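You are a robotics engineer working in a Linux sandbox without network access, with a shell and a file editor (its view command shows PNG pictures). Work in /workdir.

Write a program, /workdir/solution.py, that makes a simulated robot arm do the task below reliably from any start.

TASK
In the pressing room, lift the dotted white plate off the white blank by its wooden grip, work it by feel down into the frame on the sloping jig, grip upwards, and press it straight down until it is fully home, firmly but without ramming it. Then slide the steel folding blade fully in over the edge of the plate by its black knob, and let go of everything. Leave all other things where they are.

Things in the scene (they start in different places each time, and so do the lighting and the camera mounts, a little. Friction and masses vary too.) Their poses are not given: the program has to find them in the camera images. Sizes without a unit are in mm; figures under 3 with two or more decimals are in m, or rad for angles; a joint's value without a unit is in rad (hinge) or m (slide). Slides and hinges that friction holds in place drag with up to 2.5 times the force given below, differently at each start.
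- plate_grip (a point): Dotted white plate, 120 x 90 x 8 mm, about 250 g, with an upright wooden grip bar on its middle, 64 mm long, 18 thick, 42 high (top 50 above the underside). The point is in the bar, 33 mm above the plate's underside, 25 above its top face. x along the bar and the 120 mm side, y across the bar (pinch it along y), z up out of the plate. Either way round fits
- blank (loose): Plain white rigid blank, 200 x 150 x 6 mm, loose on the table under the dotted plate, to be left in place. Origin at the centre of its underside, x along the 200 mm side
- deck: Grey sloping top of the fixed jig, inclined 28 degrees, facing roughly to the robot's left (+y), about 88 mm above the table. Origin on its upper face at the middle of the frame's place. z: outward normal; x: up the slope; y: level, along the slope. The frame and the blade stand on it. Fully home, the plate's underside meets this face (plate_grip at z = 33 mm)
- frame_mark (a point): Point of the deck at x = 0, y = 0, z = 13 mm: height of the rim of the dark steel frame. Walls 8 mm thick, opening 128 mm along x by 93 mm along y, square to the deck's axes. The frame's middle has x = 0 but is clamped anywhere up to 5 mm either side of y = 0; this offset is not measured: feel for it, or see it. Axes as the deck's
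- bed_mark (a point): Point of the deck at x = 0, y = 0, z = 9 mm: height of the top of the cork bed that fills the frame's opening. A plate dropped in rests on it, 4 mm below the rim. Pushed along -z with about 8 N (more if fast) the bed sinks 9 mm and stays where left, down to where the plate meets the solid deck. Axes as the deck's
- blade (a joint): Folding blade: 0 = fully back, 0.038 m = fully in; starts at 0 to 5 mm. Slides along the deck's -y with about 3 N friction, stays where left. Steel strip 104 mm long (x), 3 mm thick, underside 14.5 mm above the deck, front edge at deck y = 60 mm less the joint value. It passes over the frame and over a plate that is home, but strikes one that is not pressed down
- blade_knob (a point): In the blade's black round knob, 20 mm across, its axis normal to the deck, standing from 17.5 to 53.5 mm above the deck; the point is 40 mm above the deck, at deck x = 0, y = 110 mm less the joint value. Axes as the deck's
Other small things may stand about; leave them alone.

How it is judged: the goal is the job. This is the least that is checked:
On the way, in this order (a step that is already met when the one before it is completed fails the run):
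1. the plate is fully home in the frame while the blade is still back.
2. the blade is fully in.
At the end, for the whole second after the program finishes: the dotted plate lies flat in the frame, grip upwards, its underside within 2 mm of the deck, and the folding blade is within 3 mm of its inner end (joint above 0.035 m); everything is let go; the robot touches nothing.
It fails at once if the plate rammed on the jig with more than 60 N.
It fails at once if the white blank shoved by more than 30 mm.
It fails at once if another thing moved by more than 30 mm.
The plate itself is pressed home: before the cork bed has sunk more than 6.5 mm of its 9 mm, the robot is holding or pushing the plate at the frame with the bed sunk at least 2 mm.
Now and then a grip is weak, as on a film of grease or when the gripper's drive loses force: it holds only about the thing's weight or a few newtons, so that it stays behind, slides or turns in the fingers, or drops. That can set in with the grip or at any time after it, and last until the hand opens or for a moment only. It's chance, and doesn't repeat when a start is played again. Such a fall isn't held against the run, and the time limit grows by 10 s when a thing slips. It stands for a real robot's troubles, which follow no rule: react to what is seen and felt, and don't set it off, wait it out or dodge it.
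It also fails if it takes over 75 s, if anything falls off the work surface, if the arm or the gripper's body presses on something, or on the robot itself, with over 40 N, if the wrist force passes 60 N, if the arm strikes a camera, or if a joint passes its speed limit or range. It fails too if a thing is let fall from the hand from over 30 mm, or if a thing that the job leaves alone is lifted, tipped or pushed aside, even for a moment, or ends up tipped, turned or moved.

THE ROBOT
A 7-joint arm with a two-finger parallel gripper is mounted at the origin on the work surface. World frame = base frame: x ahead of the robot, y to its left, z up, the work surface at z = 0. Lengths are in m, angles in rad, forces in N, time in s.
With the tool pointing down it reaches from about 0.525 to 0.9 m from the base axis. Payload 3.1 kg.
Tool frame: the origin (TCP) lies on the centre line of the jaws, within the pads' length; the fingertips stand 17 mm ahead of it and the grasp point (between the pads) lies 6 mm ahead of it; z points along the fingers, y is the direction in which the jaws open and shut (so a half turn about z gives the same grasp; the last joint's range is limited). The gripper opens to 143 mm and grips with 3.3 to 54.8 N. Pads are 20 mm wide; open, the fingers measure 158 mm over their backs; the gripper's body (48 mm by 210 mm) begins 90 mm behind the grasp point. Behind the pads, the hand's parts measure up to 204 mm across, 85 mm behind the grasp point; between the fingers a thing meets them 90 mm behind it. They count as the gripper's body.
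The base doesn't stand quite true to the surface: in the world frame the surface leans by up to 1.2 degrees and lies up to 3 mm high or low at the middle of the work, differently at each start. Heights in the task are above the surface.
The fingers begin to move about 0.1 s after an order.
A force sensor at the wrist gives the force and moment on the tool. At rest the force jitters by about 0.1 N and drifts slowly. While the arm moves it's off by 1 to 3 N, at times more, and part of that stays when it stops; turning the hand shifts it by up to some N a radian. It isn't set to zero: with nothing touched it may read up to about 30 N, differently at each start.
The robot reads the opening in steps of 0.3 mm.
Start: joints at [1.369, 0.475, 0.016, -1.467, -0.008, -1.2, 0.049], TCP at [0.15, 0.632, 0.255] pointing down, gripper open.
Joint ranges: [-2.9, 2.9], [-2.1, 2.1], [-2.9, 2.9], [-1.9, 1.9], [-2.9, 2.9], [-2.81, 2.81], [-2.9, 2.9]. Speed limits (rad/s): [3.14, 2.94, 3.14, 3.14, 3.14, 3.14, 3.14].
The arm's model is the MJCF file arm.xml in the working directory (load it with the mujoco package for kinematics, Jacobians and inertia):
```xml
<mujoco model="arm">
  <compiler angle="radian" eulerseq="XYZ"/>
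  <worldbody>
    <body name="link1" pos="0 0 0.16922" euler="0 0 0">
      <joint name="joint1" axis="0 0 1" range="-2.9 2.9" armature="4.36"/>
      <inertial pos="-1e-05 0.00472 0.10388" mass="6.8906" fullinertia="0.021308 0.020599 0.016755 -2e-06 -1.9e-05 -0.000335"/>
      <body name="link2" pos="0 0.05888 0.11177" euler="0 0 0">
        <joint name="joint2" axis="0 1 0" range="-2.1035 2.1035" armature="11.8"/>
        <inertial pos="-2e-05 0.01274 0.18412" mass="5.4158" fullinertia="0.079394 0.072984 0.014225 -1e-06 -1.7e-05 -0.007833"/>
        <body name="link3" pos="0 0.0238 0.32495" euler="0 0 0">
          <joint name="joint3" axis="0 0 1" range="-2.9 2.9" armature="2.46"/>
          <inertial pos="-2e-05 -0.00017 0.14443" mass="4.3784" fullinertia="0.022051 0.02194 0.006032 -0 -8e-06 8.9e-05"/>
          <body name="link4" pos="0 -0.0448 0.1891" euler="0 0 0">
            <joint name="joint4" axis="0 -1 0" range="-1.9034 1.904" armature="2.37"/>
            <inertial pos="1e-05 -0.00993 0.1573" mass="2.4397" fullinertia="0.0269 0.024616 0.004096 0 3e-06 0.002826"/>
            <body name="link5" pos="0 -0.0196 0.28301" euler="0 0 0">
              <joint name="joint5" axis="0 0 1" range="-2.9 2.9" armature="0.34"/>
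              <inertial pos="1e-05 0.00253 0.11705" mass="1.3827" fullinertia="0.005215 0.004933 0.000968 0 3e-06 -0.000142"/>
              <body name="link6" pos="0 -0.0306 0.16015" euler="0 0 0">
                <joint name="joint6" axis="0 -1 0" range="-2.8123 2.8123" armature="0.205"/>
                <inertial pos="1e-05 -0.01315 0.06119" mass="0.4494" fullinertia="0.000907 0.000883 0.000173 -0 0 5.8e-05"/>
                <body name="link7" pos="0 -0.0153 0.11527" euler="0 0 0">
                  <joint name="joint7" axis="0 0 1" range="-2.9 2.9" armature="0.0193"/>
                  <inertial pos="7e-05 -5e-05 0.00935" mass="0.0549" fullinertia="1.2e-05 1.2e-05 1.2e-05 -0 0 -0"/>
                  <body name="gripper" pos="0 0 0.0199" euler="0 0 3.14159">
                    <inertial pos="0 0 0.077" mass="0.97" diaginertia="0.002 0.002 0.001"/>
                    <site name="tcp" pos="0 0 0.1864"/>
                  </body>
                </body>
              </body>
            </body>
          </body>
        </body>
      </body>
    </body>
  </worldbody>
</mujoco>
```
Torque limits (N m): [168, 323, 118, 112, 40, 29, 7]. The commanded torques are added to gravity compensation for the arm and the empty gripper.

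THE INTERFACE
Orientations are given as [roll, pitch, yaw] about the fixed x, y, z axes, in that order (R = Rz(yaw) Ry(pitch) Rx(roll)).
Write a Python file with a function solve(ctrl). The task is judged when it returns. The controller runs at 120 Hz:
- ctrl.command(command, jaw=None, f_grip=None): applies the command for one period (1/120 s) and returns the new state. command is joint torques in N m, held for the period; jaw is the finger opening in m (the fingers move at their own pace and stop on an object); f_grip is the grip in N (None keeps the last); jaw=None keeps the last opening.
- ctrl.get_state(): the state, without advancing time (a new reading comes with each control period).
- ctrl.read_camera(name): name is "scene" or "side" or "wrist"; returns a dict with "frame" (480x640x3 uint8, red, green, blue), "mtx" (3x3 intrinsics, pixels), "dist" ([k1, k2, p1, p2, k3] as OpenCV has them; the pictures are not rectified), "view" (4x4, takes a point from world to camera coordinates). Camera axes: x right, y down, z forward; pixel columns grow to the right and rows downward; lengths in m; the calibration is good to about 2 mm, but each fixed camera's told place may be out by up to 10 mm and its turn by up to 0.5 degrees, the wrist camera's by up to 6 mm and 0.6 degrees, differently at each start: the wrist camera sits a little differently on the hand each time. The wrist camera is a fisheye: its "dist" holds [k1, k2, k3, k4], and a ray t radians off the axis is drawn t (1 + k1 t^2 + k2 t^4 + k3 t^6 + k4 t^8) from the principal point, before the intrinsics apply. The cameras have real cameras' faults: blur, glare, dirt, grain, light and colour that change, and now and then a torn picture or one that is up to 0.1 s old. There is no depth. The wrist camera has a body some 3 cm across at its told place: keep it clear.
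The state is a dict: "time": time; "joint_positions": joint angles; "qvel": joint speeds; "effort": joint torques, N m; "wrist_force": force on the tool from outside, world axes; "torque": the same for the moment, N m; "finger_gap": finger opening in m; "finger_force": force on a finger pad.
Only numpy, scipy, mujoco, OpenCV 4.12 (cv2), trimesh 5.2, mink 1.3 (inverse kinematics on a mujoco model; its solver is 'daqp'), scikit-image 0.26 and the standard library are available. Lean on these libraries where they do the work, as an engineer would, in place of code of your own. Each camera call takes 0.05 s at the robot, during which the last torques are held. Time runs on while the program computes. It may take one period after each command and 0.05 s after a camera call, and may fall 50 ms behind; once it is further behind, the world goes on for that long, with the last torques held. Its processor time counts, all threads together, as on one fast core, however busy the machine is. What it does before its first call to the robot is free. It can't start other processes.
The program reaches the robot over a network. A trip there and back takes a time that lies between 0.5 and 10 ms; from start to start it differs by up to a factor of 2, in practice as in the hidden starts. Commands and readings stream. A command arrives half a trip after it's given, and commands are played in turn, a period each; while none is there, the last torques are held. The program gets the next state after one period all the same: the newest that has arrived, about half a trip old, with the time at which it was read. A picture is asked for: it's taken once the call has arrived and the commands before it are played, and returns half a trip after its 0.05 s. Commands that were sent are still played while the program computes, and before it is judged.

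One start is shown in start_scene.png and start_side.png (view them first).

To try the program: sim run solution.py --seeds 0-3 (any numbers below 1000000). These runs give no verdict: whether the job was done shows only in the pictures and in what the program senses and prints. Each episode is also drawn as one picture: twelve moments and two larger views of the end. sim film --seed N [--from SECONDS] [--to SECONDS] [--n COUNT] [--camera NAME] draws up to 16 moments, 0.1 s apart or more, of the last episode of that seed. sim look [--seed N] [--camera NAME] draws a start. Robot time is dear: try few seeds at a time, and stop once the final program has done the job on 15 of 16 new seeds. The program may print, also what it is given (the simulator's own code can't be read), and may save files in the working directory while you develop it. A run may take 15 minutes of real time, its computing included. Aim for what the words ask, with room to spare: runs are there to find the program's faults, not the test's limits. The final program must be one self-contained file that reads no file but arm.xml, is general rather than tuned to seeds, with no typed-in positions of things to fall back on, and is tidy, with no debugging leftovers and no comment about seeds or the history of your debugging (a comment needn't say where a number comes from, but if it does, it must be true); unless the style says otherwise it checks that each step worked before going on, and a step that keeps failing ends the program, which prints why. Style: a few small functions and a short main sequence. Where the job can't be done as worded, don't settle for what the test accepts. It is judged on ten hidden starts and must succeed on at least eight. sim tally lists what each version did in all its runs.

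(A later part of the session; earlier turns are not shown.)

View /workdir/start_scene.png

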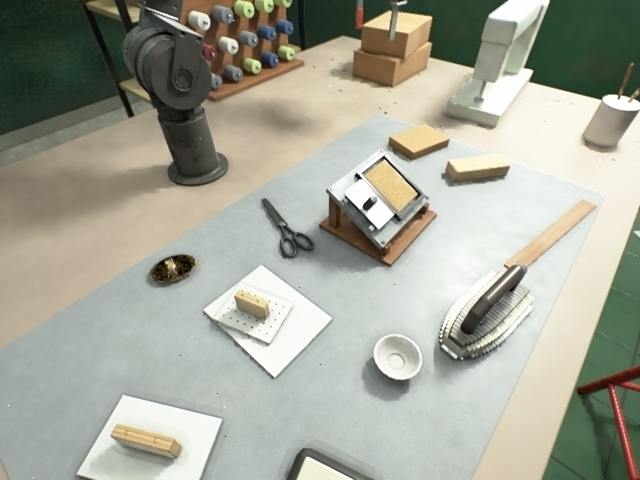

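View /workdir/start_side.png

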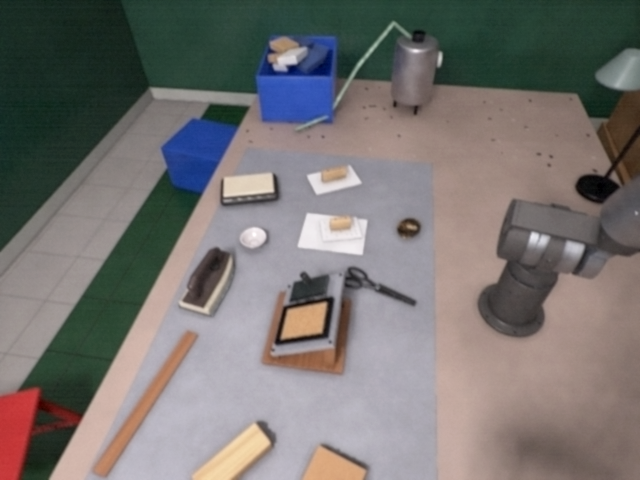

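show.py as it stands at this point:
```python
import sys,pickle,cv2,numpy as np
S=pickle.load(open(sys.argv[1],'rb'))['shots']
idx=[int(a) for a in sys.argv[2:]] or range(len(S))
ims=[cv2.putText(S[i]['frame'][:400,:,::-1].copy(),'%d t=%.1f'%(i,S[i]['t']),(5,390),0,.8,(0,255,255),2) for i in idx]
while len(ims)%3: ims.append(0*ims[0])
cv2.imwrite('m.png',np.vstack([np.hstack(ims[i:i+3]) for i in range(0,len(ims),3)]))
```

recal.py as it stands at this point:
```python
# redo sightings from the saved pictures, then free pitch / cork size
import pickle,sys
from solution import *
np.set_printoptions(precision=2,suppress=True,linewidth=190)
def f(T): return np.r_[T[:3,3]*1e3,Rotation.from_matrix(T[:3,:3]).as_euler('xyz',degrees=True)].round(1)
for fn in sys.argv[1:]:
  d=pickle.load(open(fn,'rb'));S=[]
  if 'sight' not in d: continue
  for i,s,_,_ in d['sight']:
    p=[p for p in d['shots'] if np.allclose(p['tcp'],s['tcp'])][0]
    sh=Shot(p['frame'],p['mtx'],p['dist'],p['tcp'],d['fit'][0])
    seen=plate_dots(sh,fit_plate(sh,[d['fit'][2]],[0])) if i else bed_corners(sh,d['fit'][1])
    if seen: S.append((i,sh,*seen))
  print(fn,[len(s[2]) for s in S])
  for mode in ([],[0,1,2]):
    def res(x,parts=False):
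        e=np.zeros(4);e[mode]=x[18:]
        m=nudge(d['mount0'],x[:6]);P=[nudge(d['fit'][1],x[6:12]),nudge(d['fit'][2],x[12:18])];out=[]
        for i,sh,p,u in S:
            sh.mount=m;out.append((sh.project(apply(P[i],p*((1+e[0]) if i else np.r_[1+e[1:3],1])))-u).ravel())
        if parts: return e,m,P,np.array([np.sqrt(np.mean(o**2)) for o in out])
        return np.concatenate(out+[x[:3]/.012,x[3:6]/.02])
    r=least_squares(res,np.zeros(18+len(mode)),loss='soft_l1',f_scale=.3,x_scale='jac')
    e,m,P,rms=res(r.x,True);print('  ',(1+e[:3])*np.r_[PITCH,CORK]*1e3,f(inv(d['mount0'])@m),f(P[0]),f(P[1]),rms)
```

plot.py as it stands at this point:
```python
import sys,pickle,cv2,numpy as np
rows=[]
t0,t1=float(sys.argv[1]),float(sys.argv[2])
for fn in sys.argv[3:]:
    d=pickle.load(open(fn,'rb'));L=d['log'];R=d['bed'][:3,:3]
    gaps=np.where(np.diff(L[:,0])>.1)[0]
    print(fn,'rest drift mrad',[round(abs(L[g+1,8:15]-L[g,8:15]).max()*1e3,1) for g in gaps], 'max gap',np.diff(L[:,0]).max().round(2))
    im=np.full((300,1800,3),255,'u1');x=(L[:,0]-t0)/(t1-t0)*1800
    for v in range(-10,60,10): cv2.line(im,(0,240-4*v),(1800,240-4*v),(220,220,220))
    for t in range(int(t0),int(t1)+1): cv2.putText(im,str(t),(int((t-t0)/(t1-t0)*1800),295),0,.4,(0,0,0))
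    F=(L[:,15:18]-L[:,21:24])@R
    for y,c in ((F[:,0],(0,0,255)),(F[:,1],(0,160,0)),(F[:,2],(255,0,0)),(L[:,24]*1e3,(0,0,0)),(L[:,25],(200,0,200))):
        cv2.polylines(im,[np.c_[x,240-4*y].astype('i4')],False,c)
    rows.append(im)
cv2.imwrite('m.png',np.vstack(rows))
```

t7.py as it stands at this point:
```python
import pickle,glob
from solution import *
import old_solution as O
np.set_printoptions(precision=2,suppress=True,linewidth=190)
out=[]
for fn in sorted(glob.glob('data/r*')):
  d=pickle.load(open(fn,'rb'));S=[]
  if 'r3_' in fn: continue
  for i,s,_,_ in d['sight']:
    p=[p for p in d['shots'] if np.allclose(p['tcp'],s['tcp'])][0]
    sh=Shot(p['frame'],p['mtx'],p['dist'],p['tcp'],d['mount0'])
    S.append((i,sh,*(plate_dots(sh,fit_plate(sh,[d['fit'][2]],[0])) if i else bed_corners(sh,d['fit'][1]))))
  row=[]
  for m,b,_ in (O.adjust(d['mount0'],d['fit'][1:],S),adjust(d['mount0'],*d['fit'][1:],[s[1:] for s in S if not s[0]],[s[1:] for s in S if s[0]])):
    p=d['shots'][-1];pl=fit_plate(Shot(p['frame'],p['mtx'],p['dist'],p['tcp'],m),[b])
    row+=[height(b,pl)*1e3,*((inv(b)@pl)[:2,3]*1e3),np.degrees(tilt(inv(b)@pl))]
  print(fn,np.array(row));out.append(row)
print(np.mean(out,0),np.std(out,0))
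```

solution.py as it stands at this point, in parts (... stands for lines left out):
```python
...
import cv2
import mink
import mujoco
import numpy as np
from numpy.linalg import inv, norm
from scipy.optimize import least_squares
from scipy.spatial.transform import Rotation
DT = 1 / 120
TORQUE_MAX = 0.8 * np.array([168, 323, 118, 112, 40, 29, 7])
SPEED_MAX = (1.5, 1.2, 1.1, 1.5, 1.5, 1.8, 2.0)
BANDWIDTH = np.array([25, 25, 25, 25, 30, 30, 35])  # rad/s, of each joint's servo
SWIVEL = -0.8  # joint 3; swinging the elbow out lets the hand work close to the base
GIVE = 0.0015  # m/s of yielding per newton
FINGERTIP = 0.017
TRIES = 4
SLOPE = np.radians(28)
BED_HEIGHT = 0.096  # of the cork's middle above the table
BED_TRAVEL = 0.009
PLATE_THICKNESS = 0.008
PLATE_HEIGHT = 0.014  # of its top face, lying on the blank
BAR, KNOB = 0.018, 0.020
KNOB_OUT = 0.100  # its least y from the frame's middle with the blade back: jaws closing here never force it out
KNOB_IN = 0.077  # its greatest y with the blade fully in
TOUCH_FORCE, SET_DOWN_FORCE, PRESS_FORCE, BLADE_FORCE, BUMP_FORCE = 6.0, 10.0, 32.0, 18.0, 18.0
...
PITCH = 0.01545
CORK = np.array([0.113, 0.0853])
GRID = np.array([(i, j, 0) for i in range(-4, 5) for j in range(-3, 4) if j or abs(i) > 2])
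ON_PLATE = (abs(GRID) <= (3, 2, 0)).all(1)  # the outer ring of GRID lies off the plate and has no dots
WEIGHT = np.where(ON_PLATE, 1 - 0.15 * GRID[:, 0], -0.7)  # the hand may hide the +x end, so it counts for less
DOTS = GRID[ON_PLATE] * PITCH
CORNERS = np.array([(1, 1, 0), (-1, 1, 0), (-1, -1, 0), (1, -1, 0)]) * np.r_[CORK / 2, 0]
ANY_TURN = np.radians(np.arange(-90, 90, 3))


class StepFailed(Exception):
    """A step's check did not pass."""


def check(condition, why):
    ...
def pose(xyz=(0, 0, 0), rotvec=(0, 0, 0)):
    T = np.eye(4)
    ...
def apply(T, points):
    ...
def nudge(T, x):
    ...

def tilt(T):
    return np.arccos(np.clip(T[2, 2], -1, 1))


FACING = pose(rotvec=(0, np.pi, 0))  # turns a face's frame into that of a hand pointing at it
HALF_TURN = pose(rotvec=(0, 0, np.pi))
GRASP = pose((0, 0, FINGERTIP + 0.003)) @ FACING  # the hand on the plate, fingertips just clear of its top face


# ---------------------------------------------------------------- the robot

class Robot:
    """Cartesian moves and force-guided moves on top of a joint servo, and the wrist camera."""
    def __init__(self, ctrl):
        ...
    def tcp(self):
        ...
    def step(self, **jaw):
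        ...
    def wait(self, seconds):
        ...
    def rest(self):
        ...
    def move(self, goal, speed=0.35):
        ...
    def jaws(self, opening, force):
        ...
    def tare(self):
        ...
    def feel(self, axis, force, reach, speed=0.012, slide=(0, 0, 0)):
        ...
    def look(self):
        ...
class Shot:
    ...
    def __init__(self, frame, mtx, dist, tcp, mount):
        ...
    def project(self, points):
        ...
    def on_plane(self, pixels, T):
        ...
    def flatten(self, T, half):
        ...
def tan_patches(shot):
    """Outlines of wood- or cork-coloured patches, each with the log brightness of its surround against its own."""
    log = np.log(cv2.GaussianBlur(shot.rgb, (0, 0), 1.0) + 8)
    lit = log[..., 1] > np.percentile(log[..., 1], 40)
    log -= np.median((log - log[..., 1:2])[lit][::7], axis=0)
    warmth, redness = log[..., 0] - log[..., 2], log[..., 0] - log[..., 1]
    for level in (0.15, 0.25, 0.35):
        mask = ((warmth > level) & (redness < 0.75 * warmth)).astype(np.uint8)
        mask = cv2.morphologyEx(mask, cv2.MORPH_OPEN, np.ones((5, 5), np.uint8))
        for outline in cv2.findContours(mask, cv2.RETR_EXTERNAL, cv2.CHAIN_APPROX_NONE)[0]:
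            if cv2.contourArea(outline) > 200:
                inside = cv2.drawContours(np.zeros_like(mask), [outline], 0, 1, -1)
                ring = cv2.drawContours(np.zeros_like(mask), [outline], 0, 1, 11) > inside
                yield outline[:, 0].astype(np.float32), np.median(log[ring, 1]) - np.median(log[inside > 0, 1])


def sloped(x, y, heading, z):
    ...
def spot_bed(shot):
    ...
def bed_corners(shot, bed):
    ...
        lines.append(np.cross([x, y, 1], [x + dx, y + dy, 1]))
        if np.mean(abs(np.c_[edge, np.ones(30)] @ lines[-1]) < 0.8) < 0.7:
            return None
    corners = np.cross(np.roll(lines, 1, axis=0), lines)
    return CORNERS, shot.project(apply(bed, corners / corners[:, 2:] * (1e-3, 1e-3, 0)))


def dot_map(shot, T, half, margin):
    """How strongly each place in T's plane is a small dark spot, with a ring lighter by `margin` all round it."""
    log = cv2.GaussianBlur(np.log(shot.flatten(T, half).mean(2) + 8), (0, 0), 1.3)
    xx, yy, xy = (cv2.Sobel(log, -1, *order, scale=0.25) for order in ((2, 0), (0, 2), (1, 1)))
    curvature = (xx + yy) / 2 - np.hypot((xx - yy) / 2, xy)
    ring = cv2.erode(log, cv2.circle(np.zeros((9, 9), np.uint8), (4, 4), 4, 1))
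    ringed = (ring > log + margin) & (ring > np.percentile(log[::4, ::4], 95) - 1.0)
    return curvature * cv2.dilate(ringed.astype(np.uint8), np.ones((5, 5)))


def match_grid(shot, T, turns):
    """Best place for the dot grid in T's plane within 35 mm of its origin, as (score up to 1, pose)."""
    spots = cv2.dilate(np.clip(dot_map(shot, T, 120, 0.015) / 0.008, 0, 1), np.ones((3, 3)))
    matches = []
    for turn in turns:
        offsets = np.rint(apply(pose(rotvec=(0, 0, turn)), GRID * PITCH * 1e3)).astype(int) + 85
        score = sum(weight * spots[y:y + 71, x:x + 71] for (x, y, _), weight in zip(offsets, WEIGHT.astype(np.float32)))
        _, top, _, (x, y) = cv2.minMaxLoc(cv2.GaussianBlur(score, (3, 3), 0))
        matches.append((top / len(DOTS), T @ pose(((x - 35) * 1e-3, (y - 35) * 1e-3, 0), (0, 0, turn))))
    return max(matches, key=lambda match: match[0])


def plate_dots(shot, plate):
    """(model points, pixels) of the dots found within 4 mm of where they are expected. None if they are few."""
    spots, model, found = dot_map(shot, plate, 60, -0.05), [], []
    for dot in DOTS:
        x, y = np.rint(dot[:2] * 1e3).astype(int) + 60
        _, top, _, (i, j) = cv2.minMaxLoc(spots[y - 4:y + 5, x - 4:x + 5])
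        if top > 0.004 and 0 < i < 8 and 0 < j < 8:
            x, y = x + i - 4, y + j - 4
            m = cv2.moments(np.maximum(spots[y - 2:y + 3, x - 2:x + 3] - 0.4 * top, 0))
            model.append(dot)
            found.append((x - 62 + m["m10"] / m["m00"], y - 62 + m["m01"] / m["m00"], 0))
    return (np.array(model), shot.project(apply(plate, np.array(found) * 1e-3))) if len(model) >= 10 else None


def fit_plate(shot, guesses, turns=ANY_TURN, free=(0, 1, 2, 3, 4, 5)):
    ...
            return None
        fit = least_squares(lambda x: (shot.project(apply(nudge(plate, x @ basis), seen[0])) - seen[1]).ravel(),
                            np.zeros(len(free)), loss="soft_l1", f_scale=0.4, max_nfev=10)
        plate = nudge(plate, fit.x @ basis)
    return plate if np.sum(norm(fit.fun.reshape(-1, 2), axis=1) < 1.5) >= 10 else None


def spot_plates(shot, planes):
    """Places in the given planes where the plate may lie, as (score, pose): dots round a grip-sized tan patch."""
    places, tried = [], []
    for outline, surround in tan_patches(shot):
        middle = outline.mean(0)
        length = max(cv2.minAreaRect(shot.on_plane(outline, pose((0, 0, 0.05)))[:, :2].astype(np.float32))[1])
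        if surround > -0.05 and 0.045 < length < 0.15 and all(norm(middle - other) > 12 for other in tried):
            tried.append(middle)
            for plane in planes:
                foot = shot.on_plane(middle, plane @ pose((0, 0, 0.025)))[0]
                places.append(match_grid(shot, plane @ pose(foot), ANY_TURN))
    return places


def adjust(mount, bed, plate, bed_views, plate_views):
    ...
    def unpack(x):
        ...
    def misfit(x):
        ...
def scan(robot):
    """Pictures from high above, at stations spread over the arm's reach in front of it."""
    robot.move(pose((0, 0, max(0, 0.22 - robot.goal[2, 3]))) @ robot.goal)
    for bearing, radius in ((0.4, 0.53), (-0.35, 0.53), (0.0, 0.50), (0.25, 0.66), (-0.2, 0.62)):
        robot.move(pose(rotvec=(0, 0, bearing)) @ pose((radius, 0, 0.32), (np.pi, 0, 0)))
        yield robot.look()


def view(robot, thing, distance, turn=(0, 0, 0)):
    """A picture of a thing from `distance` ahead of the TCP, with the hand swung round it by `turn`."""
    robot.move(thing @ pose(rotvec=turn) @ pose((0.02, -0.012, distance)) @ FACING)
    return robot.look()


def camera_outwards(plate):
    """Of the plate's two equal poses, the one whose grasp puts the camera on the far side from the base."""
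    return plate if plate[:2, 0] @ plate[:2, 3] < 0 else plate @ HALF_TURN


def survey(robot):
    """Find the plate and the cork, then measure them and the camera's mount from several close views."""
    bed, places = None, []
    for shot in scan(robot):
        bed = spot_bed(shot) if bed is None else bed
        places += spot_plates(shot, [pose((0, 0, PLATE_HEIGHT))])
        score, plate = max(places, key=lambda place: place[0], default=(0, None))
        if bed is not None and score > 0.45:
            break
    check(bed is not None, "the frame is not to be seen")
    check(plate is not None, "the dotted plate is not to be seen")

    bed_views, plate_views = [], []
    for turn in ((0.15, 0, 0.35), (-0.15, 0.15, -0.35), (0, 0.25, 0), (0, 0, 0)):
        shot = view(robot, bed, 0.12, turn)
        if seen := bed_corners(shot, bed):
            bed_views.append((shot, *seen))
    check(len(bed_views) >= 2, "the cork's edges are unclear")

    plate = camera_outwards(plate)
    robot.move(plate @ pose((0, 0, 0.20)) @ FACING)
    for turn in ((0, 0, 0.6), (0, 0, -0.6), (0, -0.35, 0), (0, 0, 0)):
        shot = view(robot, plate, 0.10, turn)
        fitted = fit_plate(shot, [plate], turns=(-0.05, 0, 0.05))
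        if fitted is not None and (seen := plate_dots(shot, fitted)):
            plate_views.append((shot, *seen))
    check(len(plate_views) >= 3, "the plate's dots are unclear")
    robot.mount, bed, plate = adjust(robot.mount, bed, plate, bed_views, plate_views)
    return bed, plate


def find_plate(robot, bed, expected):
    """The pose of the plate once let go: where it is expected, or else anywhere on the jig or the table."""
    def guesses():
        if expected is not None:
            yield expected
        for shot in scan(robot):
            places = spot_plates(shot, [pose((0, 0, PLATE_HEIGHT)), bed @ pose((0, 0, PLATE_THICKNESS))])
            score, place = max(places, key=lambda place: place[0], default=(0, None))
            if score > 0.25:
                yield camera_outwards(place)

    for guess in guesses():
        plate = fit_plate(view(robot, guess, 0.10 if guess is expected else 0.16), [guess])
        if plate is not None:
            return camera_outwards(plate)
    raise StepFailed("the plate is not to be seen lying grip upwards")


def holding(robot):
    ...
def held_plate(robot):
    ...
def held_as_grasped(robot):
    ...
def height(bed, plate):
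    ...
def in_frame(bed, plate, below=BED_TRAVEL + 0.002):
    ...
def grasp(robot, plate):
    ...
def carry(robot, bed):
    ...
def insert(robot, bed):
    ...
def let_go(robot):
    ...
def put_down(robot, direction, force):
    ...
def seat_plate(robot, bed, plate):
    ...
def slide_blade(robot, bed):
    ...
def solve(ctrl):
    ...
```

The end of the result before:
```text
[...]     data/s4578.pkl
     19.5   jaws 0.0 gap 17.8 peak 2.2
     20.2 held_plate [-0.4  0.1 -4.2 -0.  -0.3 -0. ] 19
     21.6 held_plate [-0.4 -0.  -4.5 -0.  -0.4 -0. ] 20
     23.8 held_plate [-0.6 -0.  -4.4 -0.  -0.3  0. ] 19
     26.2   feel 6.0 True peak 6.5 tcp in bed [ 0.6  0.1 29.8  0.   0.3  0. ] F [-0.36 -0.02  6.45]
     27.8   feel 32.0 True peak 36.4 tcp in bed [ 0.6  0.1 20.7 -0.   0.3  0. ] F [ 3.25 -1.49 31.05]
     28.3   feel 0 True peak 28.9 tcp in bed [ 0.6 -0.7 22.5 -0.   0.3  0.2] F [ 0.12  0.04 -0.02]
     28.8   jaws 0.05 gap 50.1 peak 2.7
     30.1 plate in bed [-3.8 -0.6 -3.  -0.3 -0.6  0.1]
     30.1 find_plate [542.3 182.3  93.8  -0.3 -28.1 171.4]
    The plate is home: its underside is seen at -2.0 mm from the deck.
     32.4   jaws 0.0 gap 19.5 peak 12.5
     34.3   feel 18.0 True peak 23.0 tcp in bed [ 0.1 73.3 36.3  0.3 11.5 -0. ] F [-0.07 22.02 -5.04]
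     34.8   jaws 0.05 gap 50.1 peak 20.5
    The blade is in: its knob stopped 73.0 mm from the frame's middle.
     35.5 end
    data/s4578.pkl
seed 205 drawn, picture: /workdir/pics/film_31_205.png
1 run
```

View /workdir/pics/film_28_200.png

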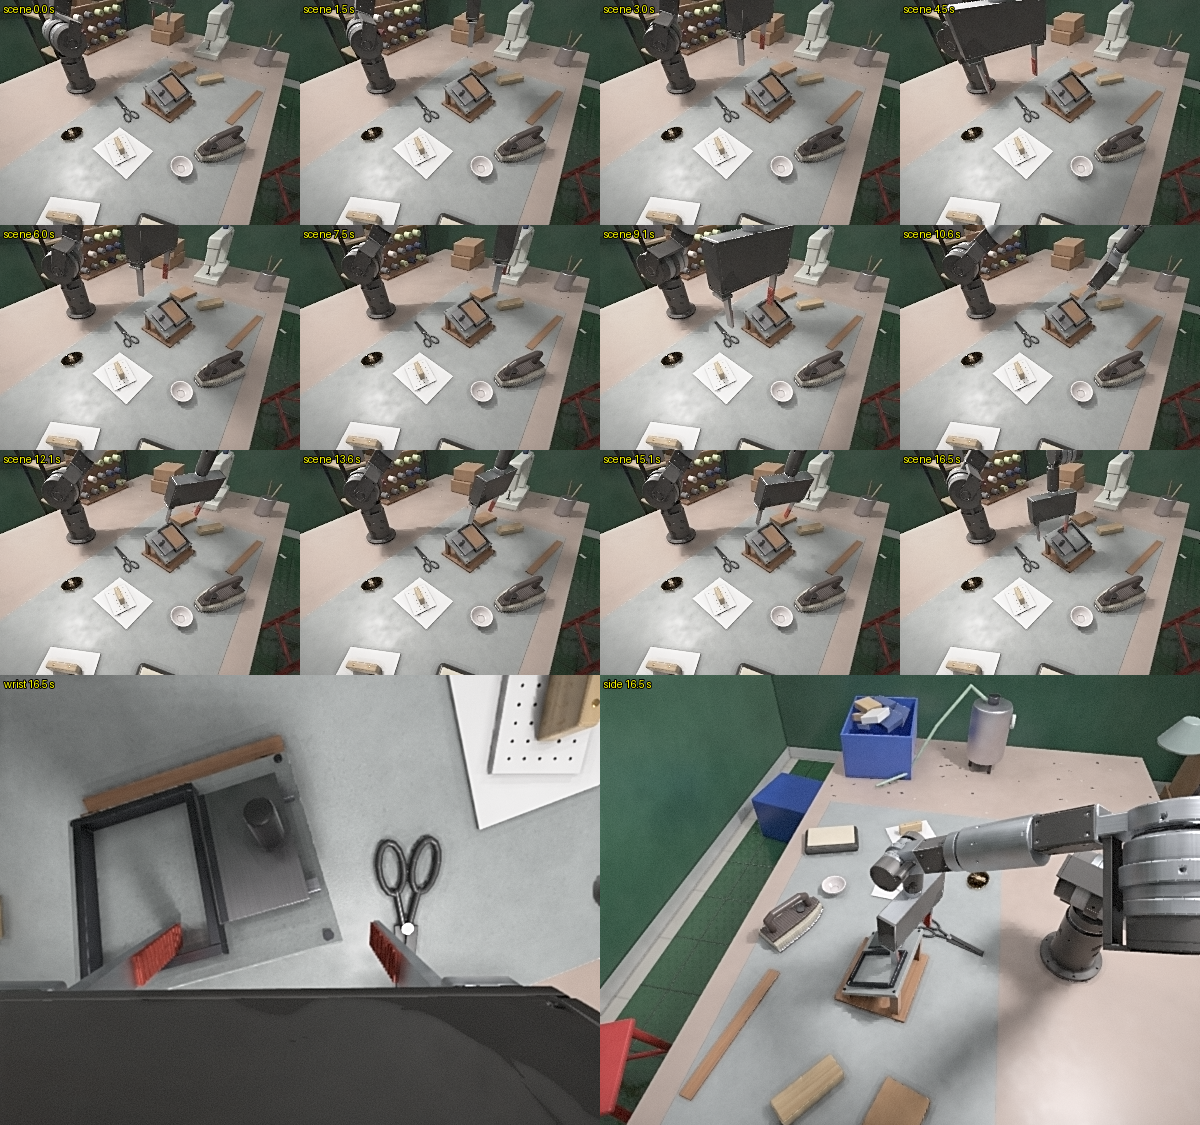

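```bash
cd /workdir; (cat solution.py hooks.py; cat <<'E'
def _solve(ctrl):
    r = Robot(ctrl)
    for s in scan(r): pass
E
) > dev2.py; sim run dev2.py --seeds 200 | grep pkl | tee /tmp/f; python show.py $(cat /tmp/f); cp m.png ma.png; python show.py data/s4578.pkl 2 3 4 5 6 7 8 9 10 12 13;  python recal.py data/s4578.pkl data/s22087.pkl
```

View /workdir/ma.png

View /workdir/m.png

```text
    data/s27141.pkl
data/s4578.pkl [4, 4, 4, 4, 30, 29, 29, 30]
   [ 15.45 113.    85.3 ] [ 2.   4.4  5.6  0.1 -0.  -0.3] [539.6 182.1  96.9  -0.2 -27.3 171.3] [ 542.  -197.3   13.4    0.1    0.5  163.8] [0.4  0.32 0.3  0.29 0.44 0.37 0.67 0.95]
   [ 15.8  114.39  86.15] [ 2.4  3.6  0.1 -0.1 -0.1 -0.4] [540.3 181.9  98.1  -0.3 -27.6 171.4] [ 541.8 -197.3   13.2    0.1    0.4  163.9] [0.14 0.17 0.12 0.09 0.44 0.37 0.66 0.95]
data/s22087.pkl [4, 4, 4, 4, 29, 26, 29, 29]
   [ 15.45 113.    85.3 ] [-0.9 -3.4  3.9  0.  -0.  -1.5] [ 507.3 -180.2   95.8   -0.5  -27.4 -175.6] [521.4 199.4   9.5   0.1   1.4 175.9] [0.22 0.26 0.25 0.22 0.14 0.42 0.54 0.16]
   [ 15.63 114.81  86.36] [-0.9 -2.9  0.6  0.1 -0.  -1.4] [ 506.9 -180.2   95.2   -0.5  -27.1 -175.7] [521.4 199.4   9.5   0.1   1.4 175.8] [0.2  0.16 0.17 0.13 0.14 0.41 0.54 0.16]
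```

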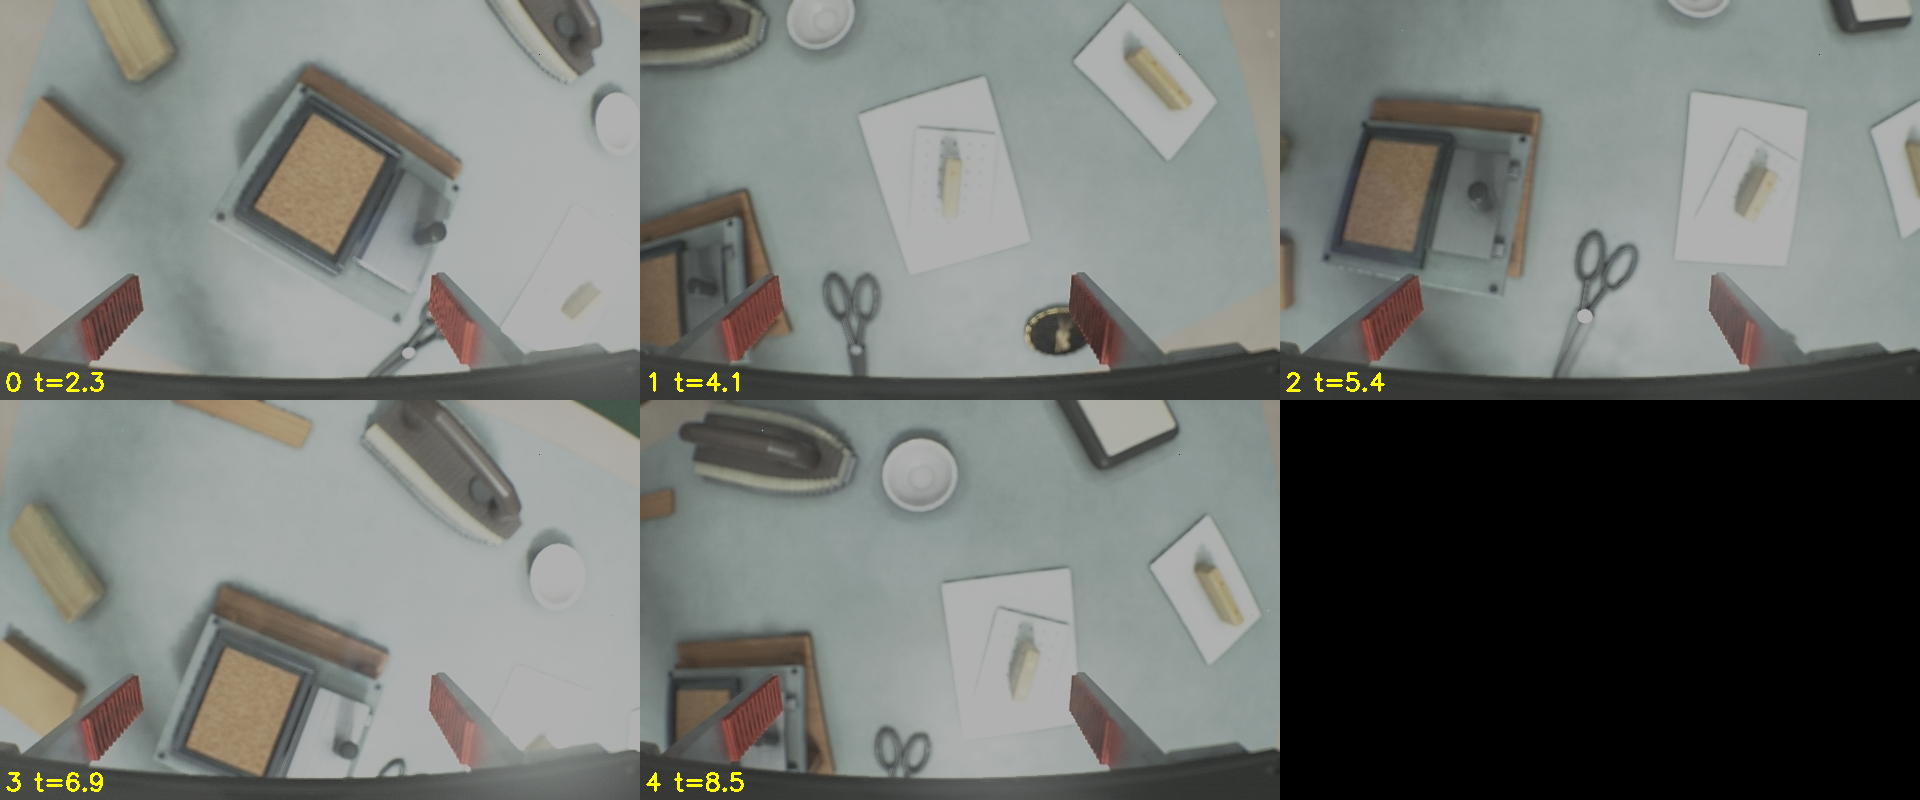

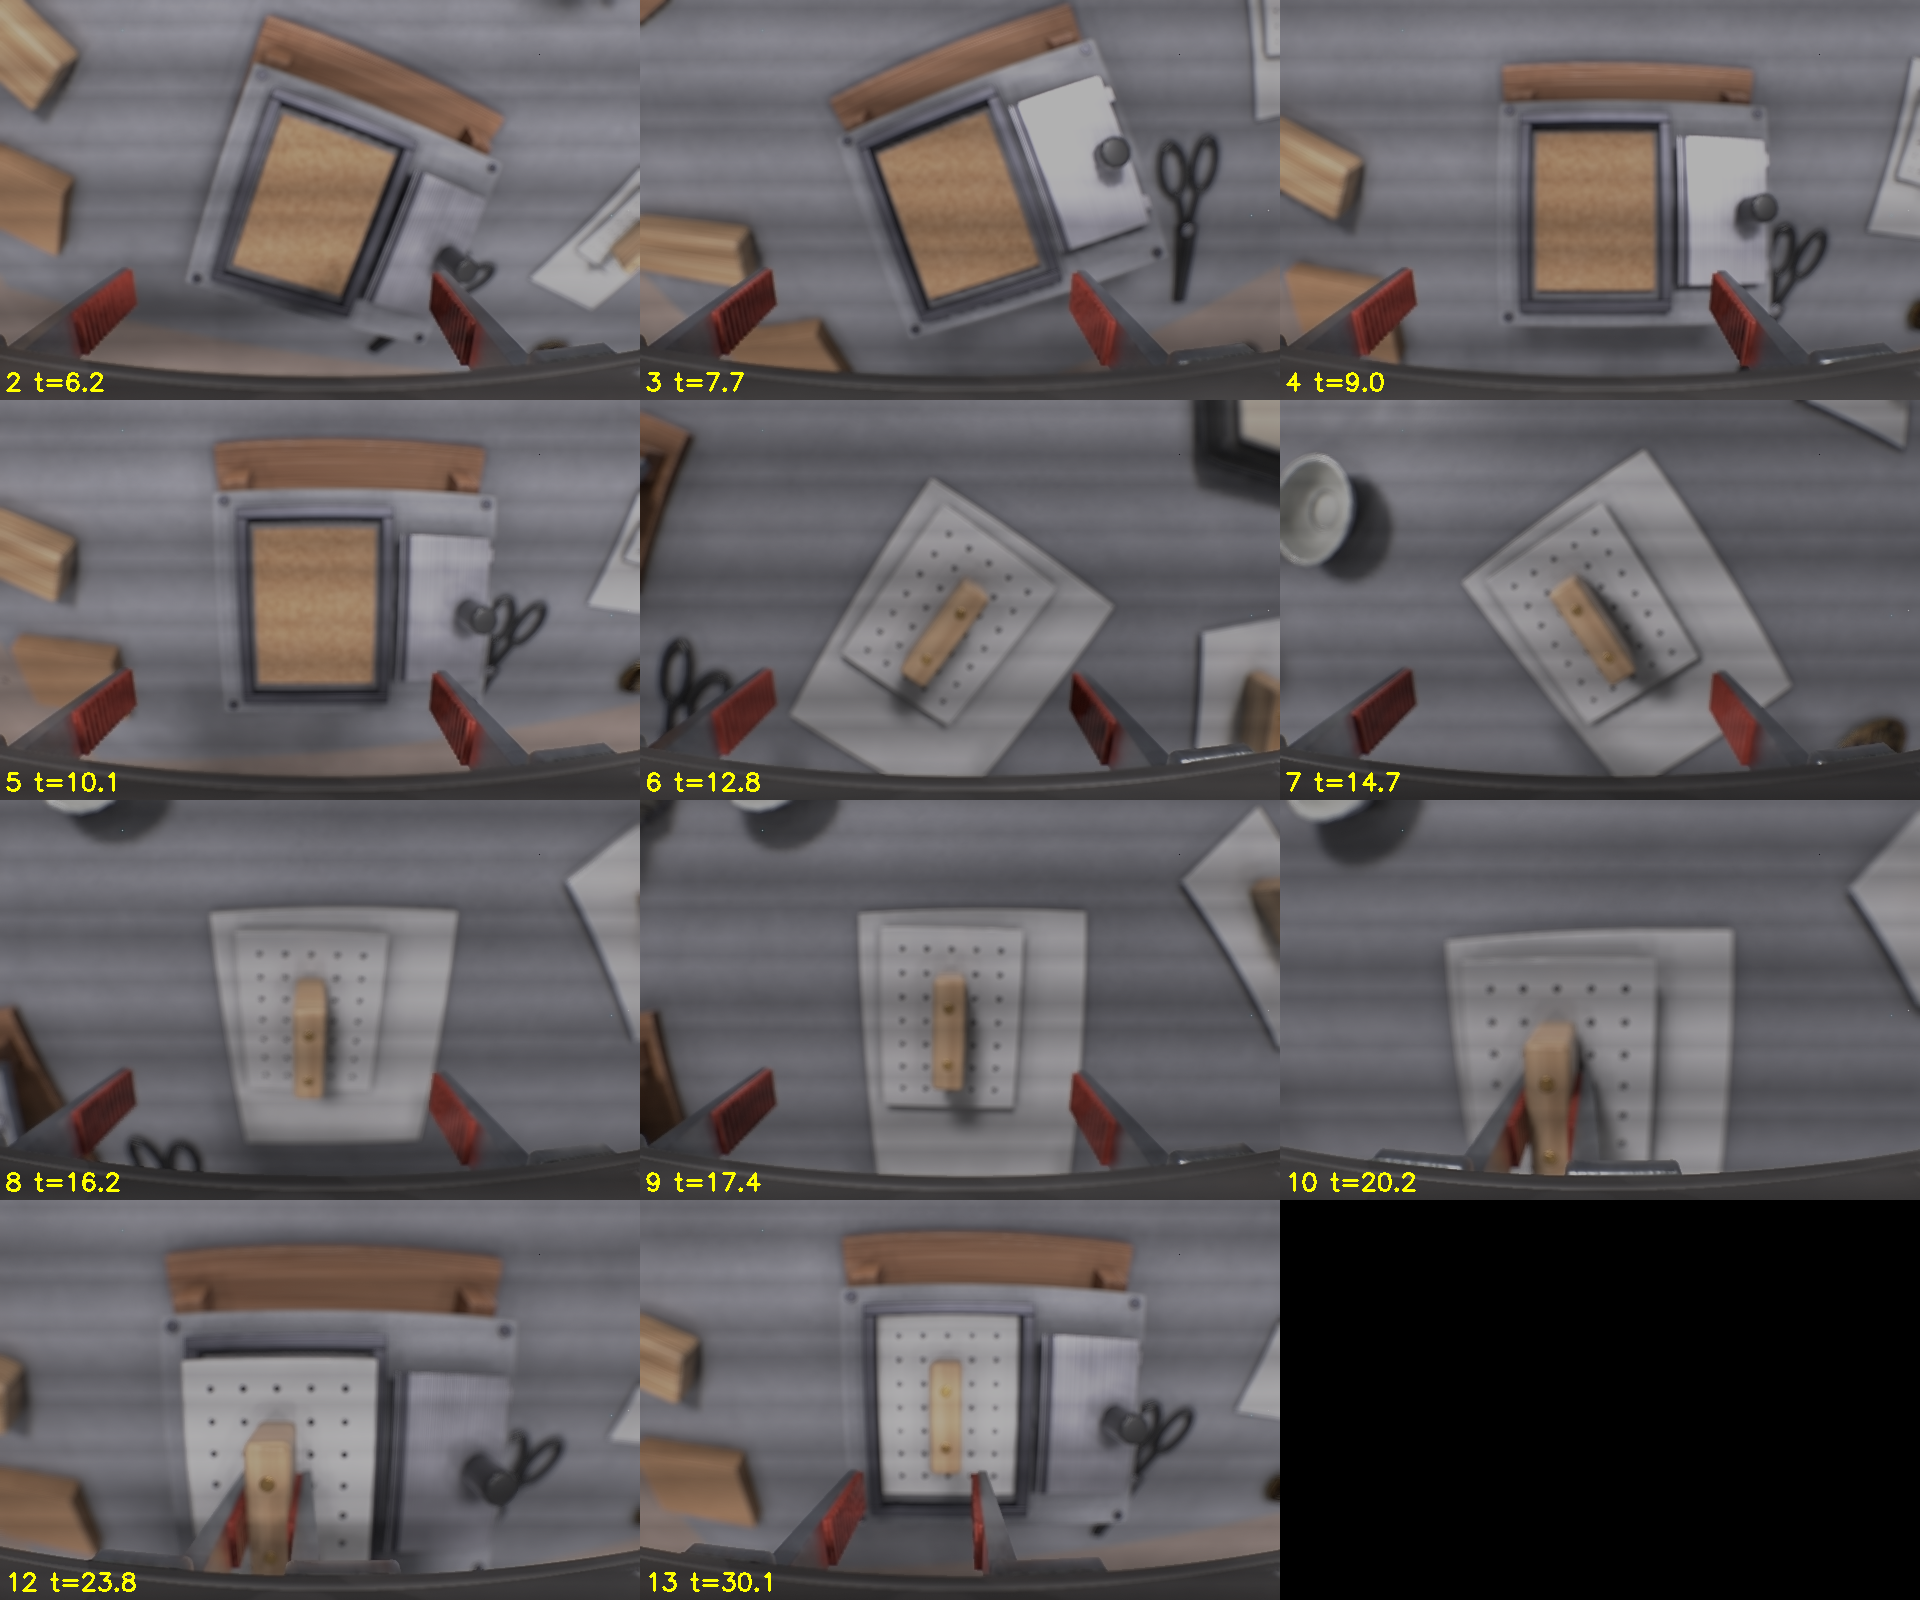

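```bash
cd /workdir; python plot.py 17 24 data/s4578.pkl; cp m.png ma.png; cat > t8.py <<'E'
import pickle,glob,sys,solution as S
from solution import *
np.set_printoptions(precision=2,suppress=True,linewidth=190)
d=pickle.load(open('data/s4578.pkl','rb'));L=d['log']
for t in (19.0,19.4,19.9): r=L[np.searchsorted(L[:,0],t)];print((r[1:8]-r[8:15])*1e3,r[26:29]*1e3)
d=pickle.load(open('data/s27141.pkl','rb'))
rows=[]
for i in (1,2,4):
    p=d['shots'][i];s=Shot(p['frame'],p['mtx'],p['dist'],p['tcp'],p['mount']);T=pose((.53,-.2,.014))
    f=s.flatten(T,110)[...,::-1];rows.append(np.hstack([np.clip((f-140)*5,0,255),*[np.dstack([np.clip(dot_map(s,T,110,m)/.004*255,0,255)]*3) for m in (.015,.004)]]))
cv2.imwrite('m.png',cv2.resize(np.vstack(rows).astype('u1'),None,fx=2,fy=2))
E
python t8.py
```

View /workdir/ma.png

View /workdir/m.png

```text
data/s4578.pkl rest drift mrad [np.float64(0.0), np.float64(0.1), np.float64(0.0), np.float64(0.0), np.float64(0.0), np.float64(0.0), np.float64(0.0), np.float64(0.0), np.float64(0.0), np.float64(0.0), np.float64(0.0), np.float64(0.0), np.float64(0.0), np.float64(0.0)] max gap 0.38
[-0.02  0.05 -0.11 -0.01  0.09 -0.07  0.34] [ 541.83 -197.24   34.09]
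[ 0.04 -0.19 -0.09  0.04  0.04 -0.14  0.37] [ 541.84 -197.25   33.28]
[ 0.32 -0.35 -0.1   0.54 -0.41 -1.05  1.28] [ 541.73 -197.2    53.28]
```

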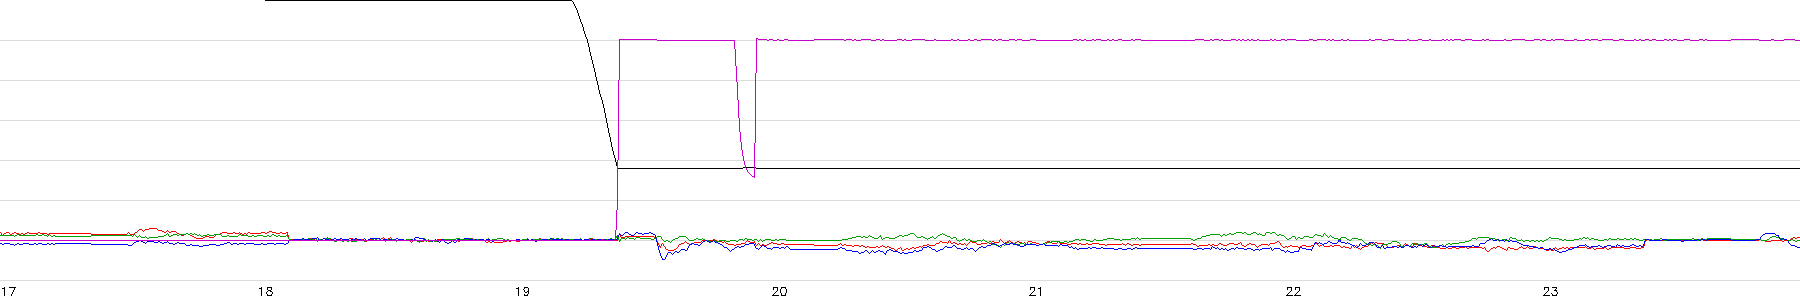

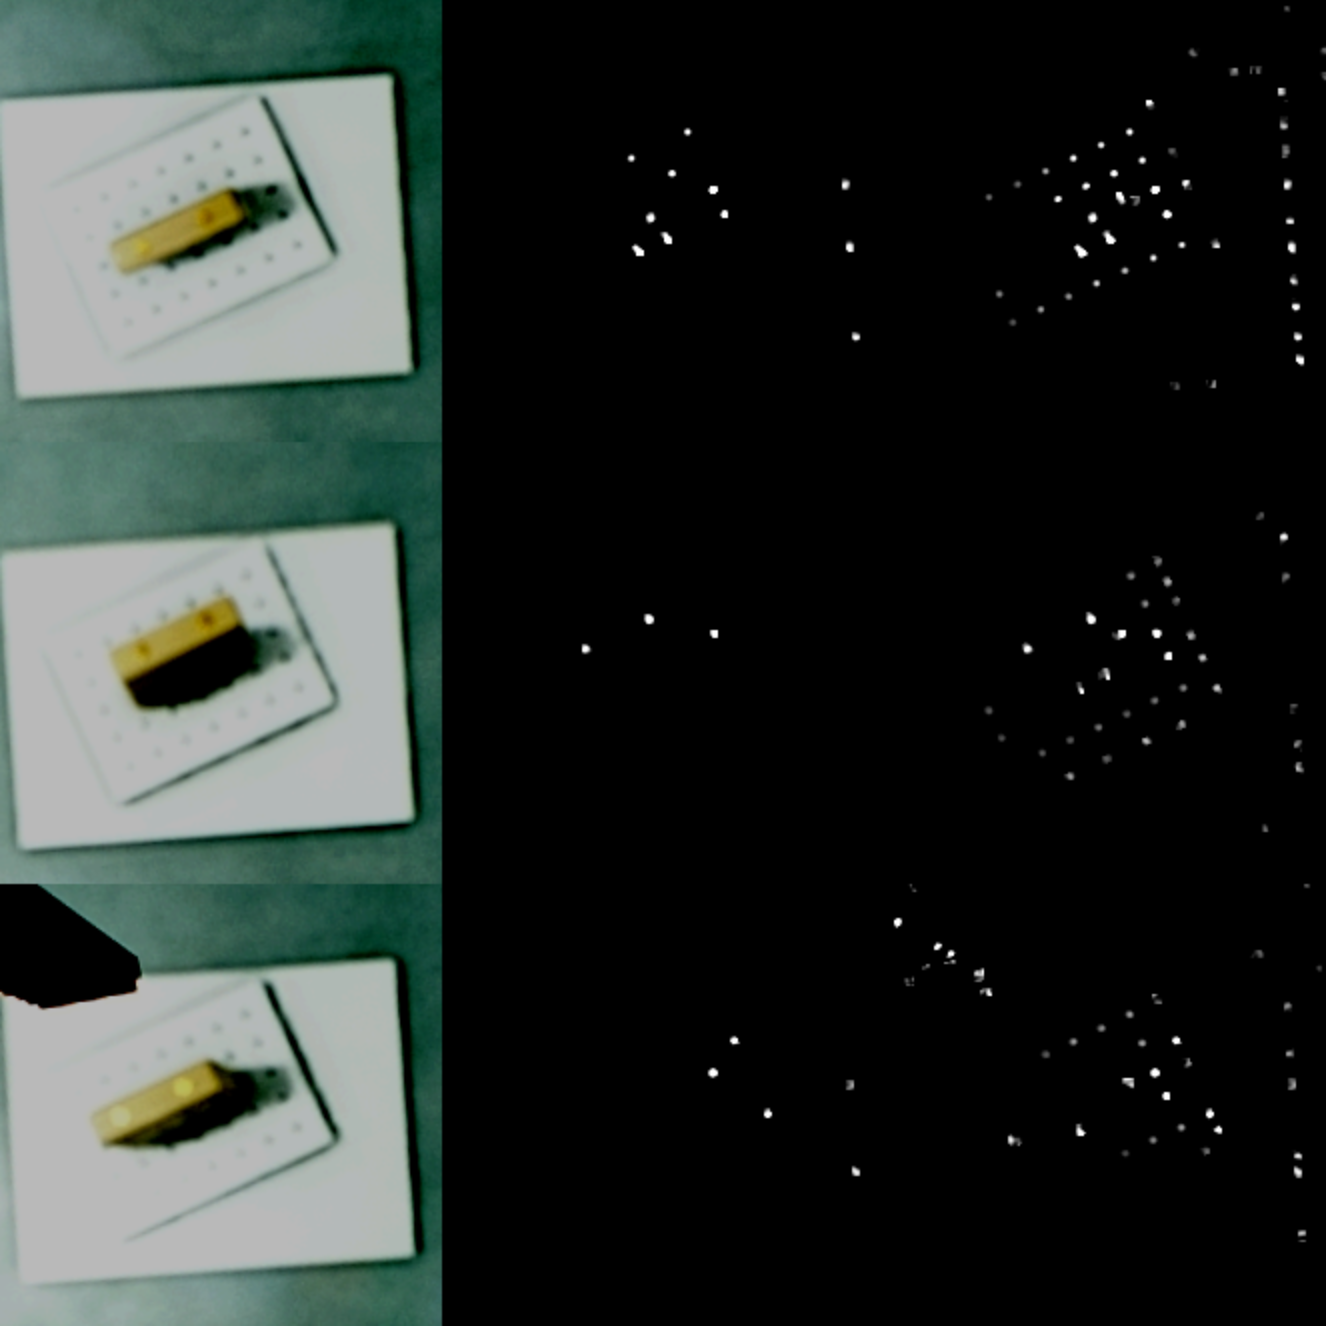

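```bash
cd /workdir; python - <<'E'
s=open('solution.py').read()
def rep(a,b):
    global s
    assert s.count(a)==1,a
    s=s.replace(a,b)
a=s.index("def dot_map");b=s.index("def match_grid")
s=s[:a]+'''def dot_map(shot, T, half, margin):
    """How strongly each place in T's plane is a small dark spot, with a ring lighter by `margin` all round it.

    Glare can all but wash the dots out, so strengths are relative to the tenth strongest spot.
    """
    log = cv2.GaussianBlur(np.log(shot.flatten(T, half).mean(2) + 8), (0, 0), 1.3)
    xx, yy, xy = (cv2.Sobel(log, -1, *order, scale=0.25) for order in ((2, 0), (0, 2), (1, 1)))
    curvature = np.maximum((xx + yy) / 2 - np.hypot((xx - yy) / 2, xy), 0)
    ring = cv2.erode(log, cv2.circle(np.zeros((9, 9), np.uint8), (4, 4), 4, 1))
    ringed = (ring > log + margin * curvature + 0.002) & (ring > np.percentile(log[::4, ::4], 95) - 1.0)
    spots = curvature * cv2.dilate(ringed.astype(np.uint8), np.ones((5, 5)))
    peaks = np.sort(spots[spots == cv2.dilate(spots, np.ones((7, 7)))])
    return spots / max(peaks[-10], 0.003)


'''+s[b:]
rep("dot_map(shot, T, 120, 0.015) / 0.008","dot_map(shot, T, 120, 1.0) / 0.35")
rep("dot_map(shot, plate, 60, -0.05)","dot_map(shot, plate, 60, -2.0)")
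rep("top > 0.004 and","top > 0.2 and")
rep("(0.15, 0.25, 0.35)","(0.08, 0.15, 0.25, 0.35)")
rep('''def spot_plates(shot, planes):
    """Places in the given planes where the plate may lie, as (score, pose): dots round a grip-sized tan patch."""''','''def spot_plates(shot, grounds):
    """Where the plate may lie on the grounds (plane, radius), as (score, pose): dots round a grip-sized tan patch."""''')
rep('''            for plane in planes:
                foot = shot.on_plane(middle, plane @ pose((0, 0, 0.025)))[0]
                places.append(match_grid(shot, plane @ pose(foot), ANY_TURN))
''','''            for plane, radius in grounds:
                foot = shot.on_plane(middle, plane @ pose((0, 0, 0.025)))[0]
                if norm(foot) < radius:
                    places.append(match_grid(shot, plane @ pose(foot), ANY_TURN))
''')
rep("GRASP = pose(","TABLE = (pose((0, 0, PLATE_HEIGHT)), 0.85)  # the plate's plane on the table, and how far out to look for it\nGRASP = pose(")
rep('''def view(robot, thing, distance, turn=(0, 0, 0)):
    """A picture of a thing from `distance` ahead of the TCP, with the hand swung round it by `turn`."""
    robot.move(thing @ pose(rotvec=turn) @ pose((0.02, -0.012, distance)) @ FACING)''','''def view(robot, thing, distance, turn=(0, 0, 0), back=0.02):
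    """A picture of a thing with the TCP `distance` above it and `back` along its x, swung round it by `turn`."""
    robot.move(thing @ pose(rotvec=turn) @ pose((back, -0.012, distance)) @ FACING)''')
rep("((0.15, 0, 0.35), (-0.15, 0.15, -0.35), (0, 0.25, 0), (0, 0, 0))","((0.15, 0, 0.35), (-0.15, 0.05, -0.35), (0, 0.2, 0), (0, 0, 0))")
rep("view(robot, bed, 0.12, turn)","view(robot, bed, 0.12, turn, back=0.035)")
rep('''def survey(robot):''','''def confirm_plate(robot, places):
    """Look closer at the likeliest places, from above the jig's height. The plate's pose, or None."""
    for score, place in sorted(places, key=lambda place: -place[0])[:2]:
        if score > LIKELY:
            place = camera_outwards(place)
            plate = fit_plate(view(robot, place, 0.17), [place])
            if plate is not None:
                return camera_outwards(plate)
    return None


def survey(robot):''')
rep('''        places += spot_plates(shot, [pose((0, 0, PLATE_HEIGHT))])
        score, plate = max(places, key=lambda place: place[0], default=(0, None))
        if bed is not None and score > 0.45:
''','''        places += spot_plates(shot, [TABLE])
        if bed is not None and any(score > SURE for score, _ in places):
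''')
rep('''    check(plate is not None, "the dotted plate is not to be seen")

    bed_views''','''
    bed_views''')
rep('''    plate = camera_outwards(plate)
    robot.move(plate @ pose((0, 0, 0.20)) @ FACING)
''','''    plate = confirm_plate(robot, places)
    check(plate is not None, "the dotted plate is not to be seen")
''')
a=s.index("    def guesses():");b=s.index('    raise StepFailed("the plate is not to be seen lying')
s=s[:a]+'''    if expected is not None:
        plate = fit_plate(view(robot, expected, 0.10), [expected])
        if plate is not None:
            return camera_outwards(plate)
    for shot in scan(robot):
        places = spot_plates(shot, [TABLE, (bed @ pose((0, 0, PLATE_THICKNESS)), 0.15)])
        plate = confirm_plate(robot, places)
        if plate is not None:
            return plate
'''+s[b:]
rep("ANY_TURN = ","LIKELY, SURE = 0.3, 0.55  # scores of a match to the grid\nANY_TURN = ")
open('solution.py','w').write(s)
E
cat > t9.py <<'E'
import pickle,glob,time
from solution import *
np.set_printoptions(precision=1,suppress=True,linewidth=190)
for fn in sorted(glob.glob('data/[rs]*')):
  d=pickle.load(open(fn,'rb'));print(fn,end=' ')
  P=d['fit'][2][:3,3] if 'fit' in d else np.array([.53,-.2,0])
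  held=[];t=time.time()
  for k,p in enumerate(d['shots']):
    s=Shot(p['frame'],p['mtx'],p['dist'],p['tcp'],p['mount'])
    if p['tcp'][2,3]>.3:
        b=spot_bed(s);r=spot_plates(s,[TABLE])
        print('B' if b is not None else '-',[round(x,2) for x,T in r if norm(T[:2,3]-P[:2])<.025],round(max([x for x,T in r if norm(T[:2,3]-P[:2])>=.025],default=0),2),end=' | ')
    elif abs(d['log'][np.searchsorted(d['log'][:,0],p['t'])-1,24]-.018)<.003:
        class R: state=dict(finger_gap=.018);look=lambda self:s
        h=held_plate(R());held.append(None if h is None else ((GRASP@h)[[0,2],3]*1e3).round(1).tolist())
  print(held)
E
python t9.py; sed -i 's/\*adjust.*//' /dev/null 2>/dev/null; python t7.py | tail -13
```

```text
data/r10_6338.pkl B [0.74] 0.26 | [[0.1, 0.0], [0.0, 0.0]]
data/r11_2114.pkl - [0.64] 0.26 | B [0.39] 0.32 | - [] 0.45 | [[-0.0, -0.3], [0.1, -0.2], [-0.0, -0.2]]
data/r12_21605.pkl B [0.29] 0.2 | B [0.86] 0.24 | B [] 0.54 | [[-0.5, -0.1], [-0.6, 0.9], [-0.8, 1.3]]
data/r13_2483.pkl B [] 0.29 | B [0.75] 0.28 | [[-0.5, 0.3], [-0.5, 0.2], [-0.4, -8.8]]
data/r14_2317.pkl B [0.29] 0.23 | B [0.83] 0.29 | [[-0.9, -19.9], [-0.4, -0.2], [-0.5, -0.1], [-0.5, -0.1]]
data/r3_1090.pkl B [] 0.19 | B [0.93] 0.22 | [[-1.0, 2.5]]
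data/r4_15050.pkl - [0.75] 0.35 | B [0.28] 0.36 | [[-0.9, 2.0], [-1.0, 2.0]]
data/r5_1090.pkl B [] 0.19 | B [0.95] 0.22 | [[-0.9, 2.5], [-1.0, 2.6], [-1.0, -2.9], [-1.1, -2.7]]
data/r6_21605.pkl B [0.29] 0.2 | B [0.86] 0.24 | [[-0.2, -0.9], [-0.3, -0.7]]
data/r7_6428.pkl B [] 0.39 | B [0.88] 0.24 | [[-0.0, -0.7], [-0.1, -0.7]]
data/r8_16426.pkl B [0.66] 0.05 | B [] 0.27 | [[-0.0, -0.8], [-0.1, -0.8]]
data/r9_28554.pkl - [0.7] 0.12 | B [] 0.2 | [[0.5, -1.2], [0.4, -0.9]]
data/s22087.pkl B [0.87] 0.22 | [[-0.1, -0.1], [-0.2, 0.1], [-0.2, -0.1]]
data/s27141.pkl B [] 0.27 | B [0.67] 0.31 | B [0.33] 0.24 | B [] 0.37 | - [0.38] 0.4 | []
data/s4578.pkl B [0.23] 0.22 | B [0.9] 0.34 | [[-0.4, -4.3], [-0.4, -4.4], [-0.5, -4.3]]
data/r10_6338.pkl [ 1.17 -4.03  0.09  0.52  0.16 -3.96  0.05  0.55]
data/r11_2114.pkl [ 0.55 -4.07 -0.83  0.83  0.06 -4.04 -0.84  0.84]
data/r12_21605.pkl [-1.11 -4.2  -1.09  0.05 -0.4  -4.24 -1.09  0.11]
data/r13_2483.pkl [ 1.26 -4.19 -0.87  1.56  0.16 -4.22 -0.86  1.48]
data/r14_2317.pkl [-0.47 -4.28 -1.15  0.04 -0.16 -4.27 -1.15  0.03]
data/r4_15050.pkl [-1.83 -4.18 -0.93  0.25  0.   -4.14 -0.94  0.31]
data/r5_1090.pkl [ 0.09 -4.35 -1.63  0.51 -0.41 -4.32 -1.65  0.52]
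data/r6_21605.pkl [-1.22 -4.13 -0.78  0.21 -0.28 -4.18 -0.8   0.24]
data/r7_6428.pkl [ 0.7  -4.44 -1.15  0.97  0.03 -4.4  -1.18  0.98]
data/r8_16426.pkl [ 0.49 -4.33 -1.43  0.54  0.15 -4.3  -1.44  0.49]
data/r9_28554.pkl [-0.   -4.05 -0.88  0.5   0.47 -4.05 -0.87  0.5 ]
[-0.03 -4.21 -0.97  0.54 -0.02 -4.19 -0.98  0.55] [0.97 0.13 0.42 0.43 0.26 0.13 0.41 0.4 ]
```

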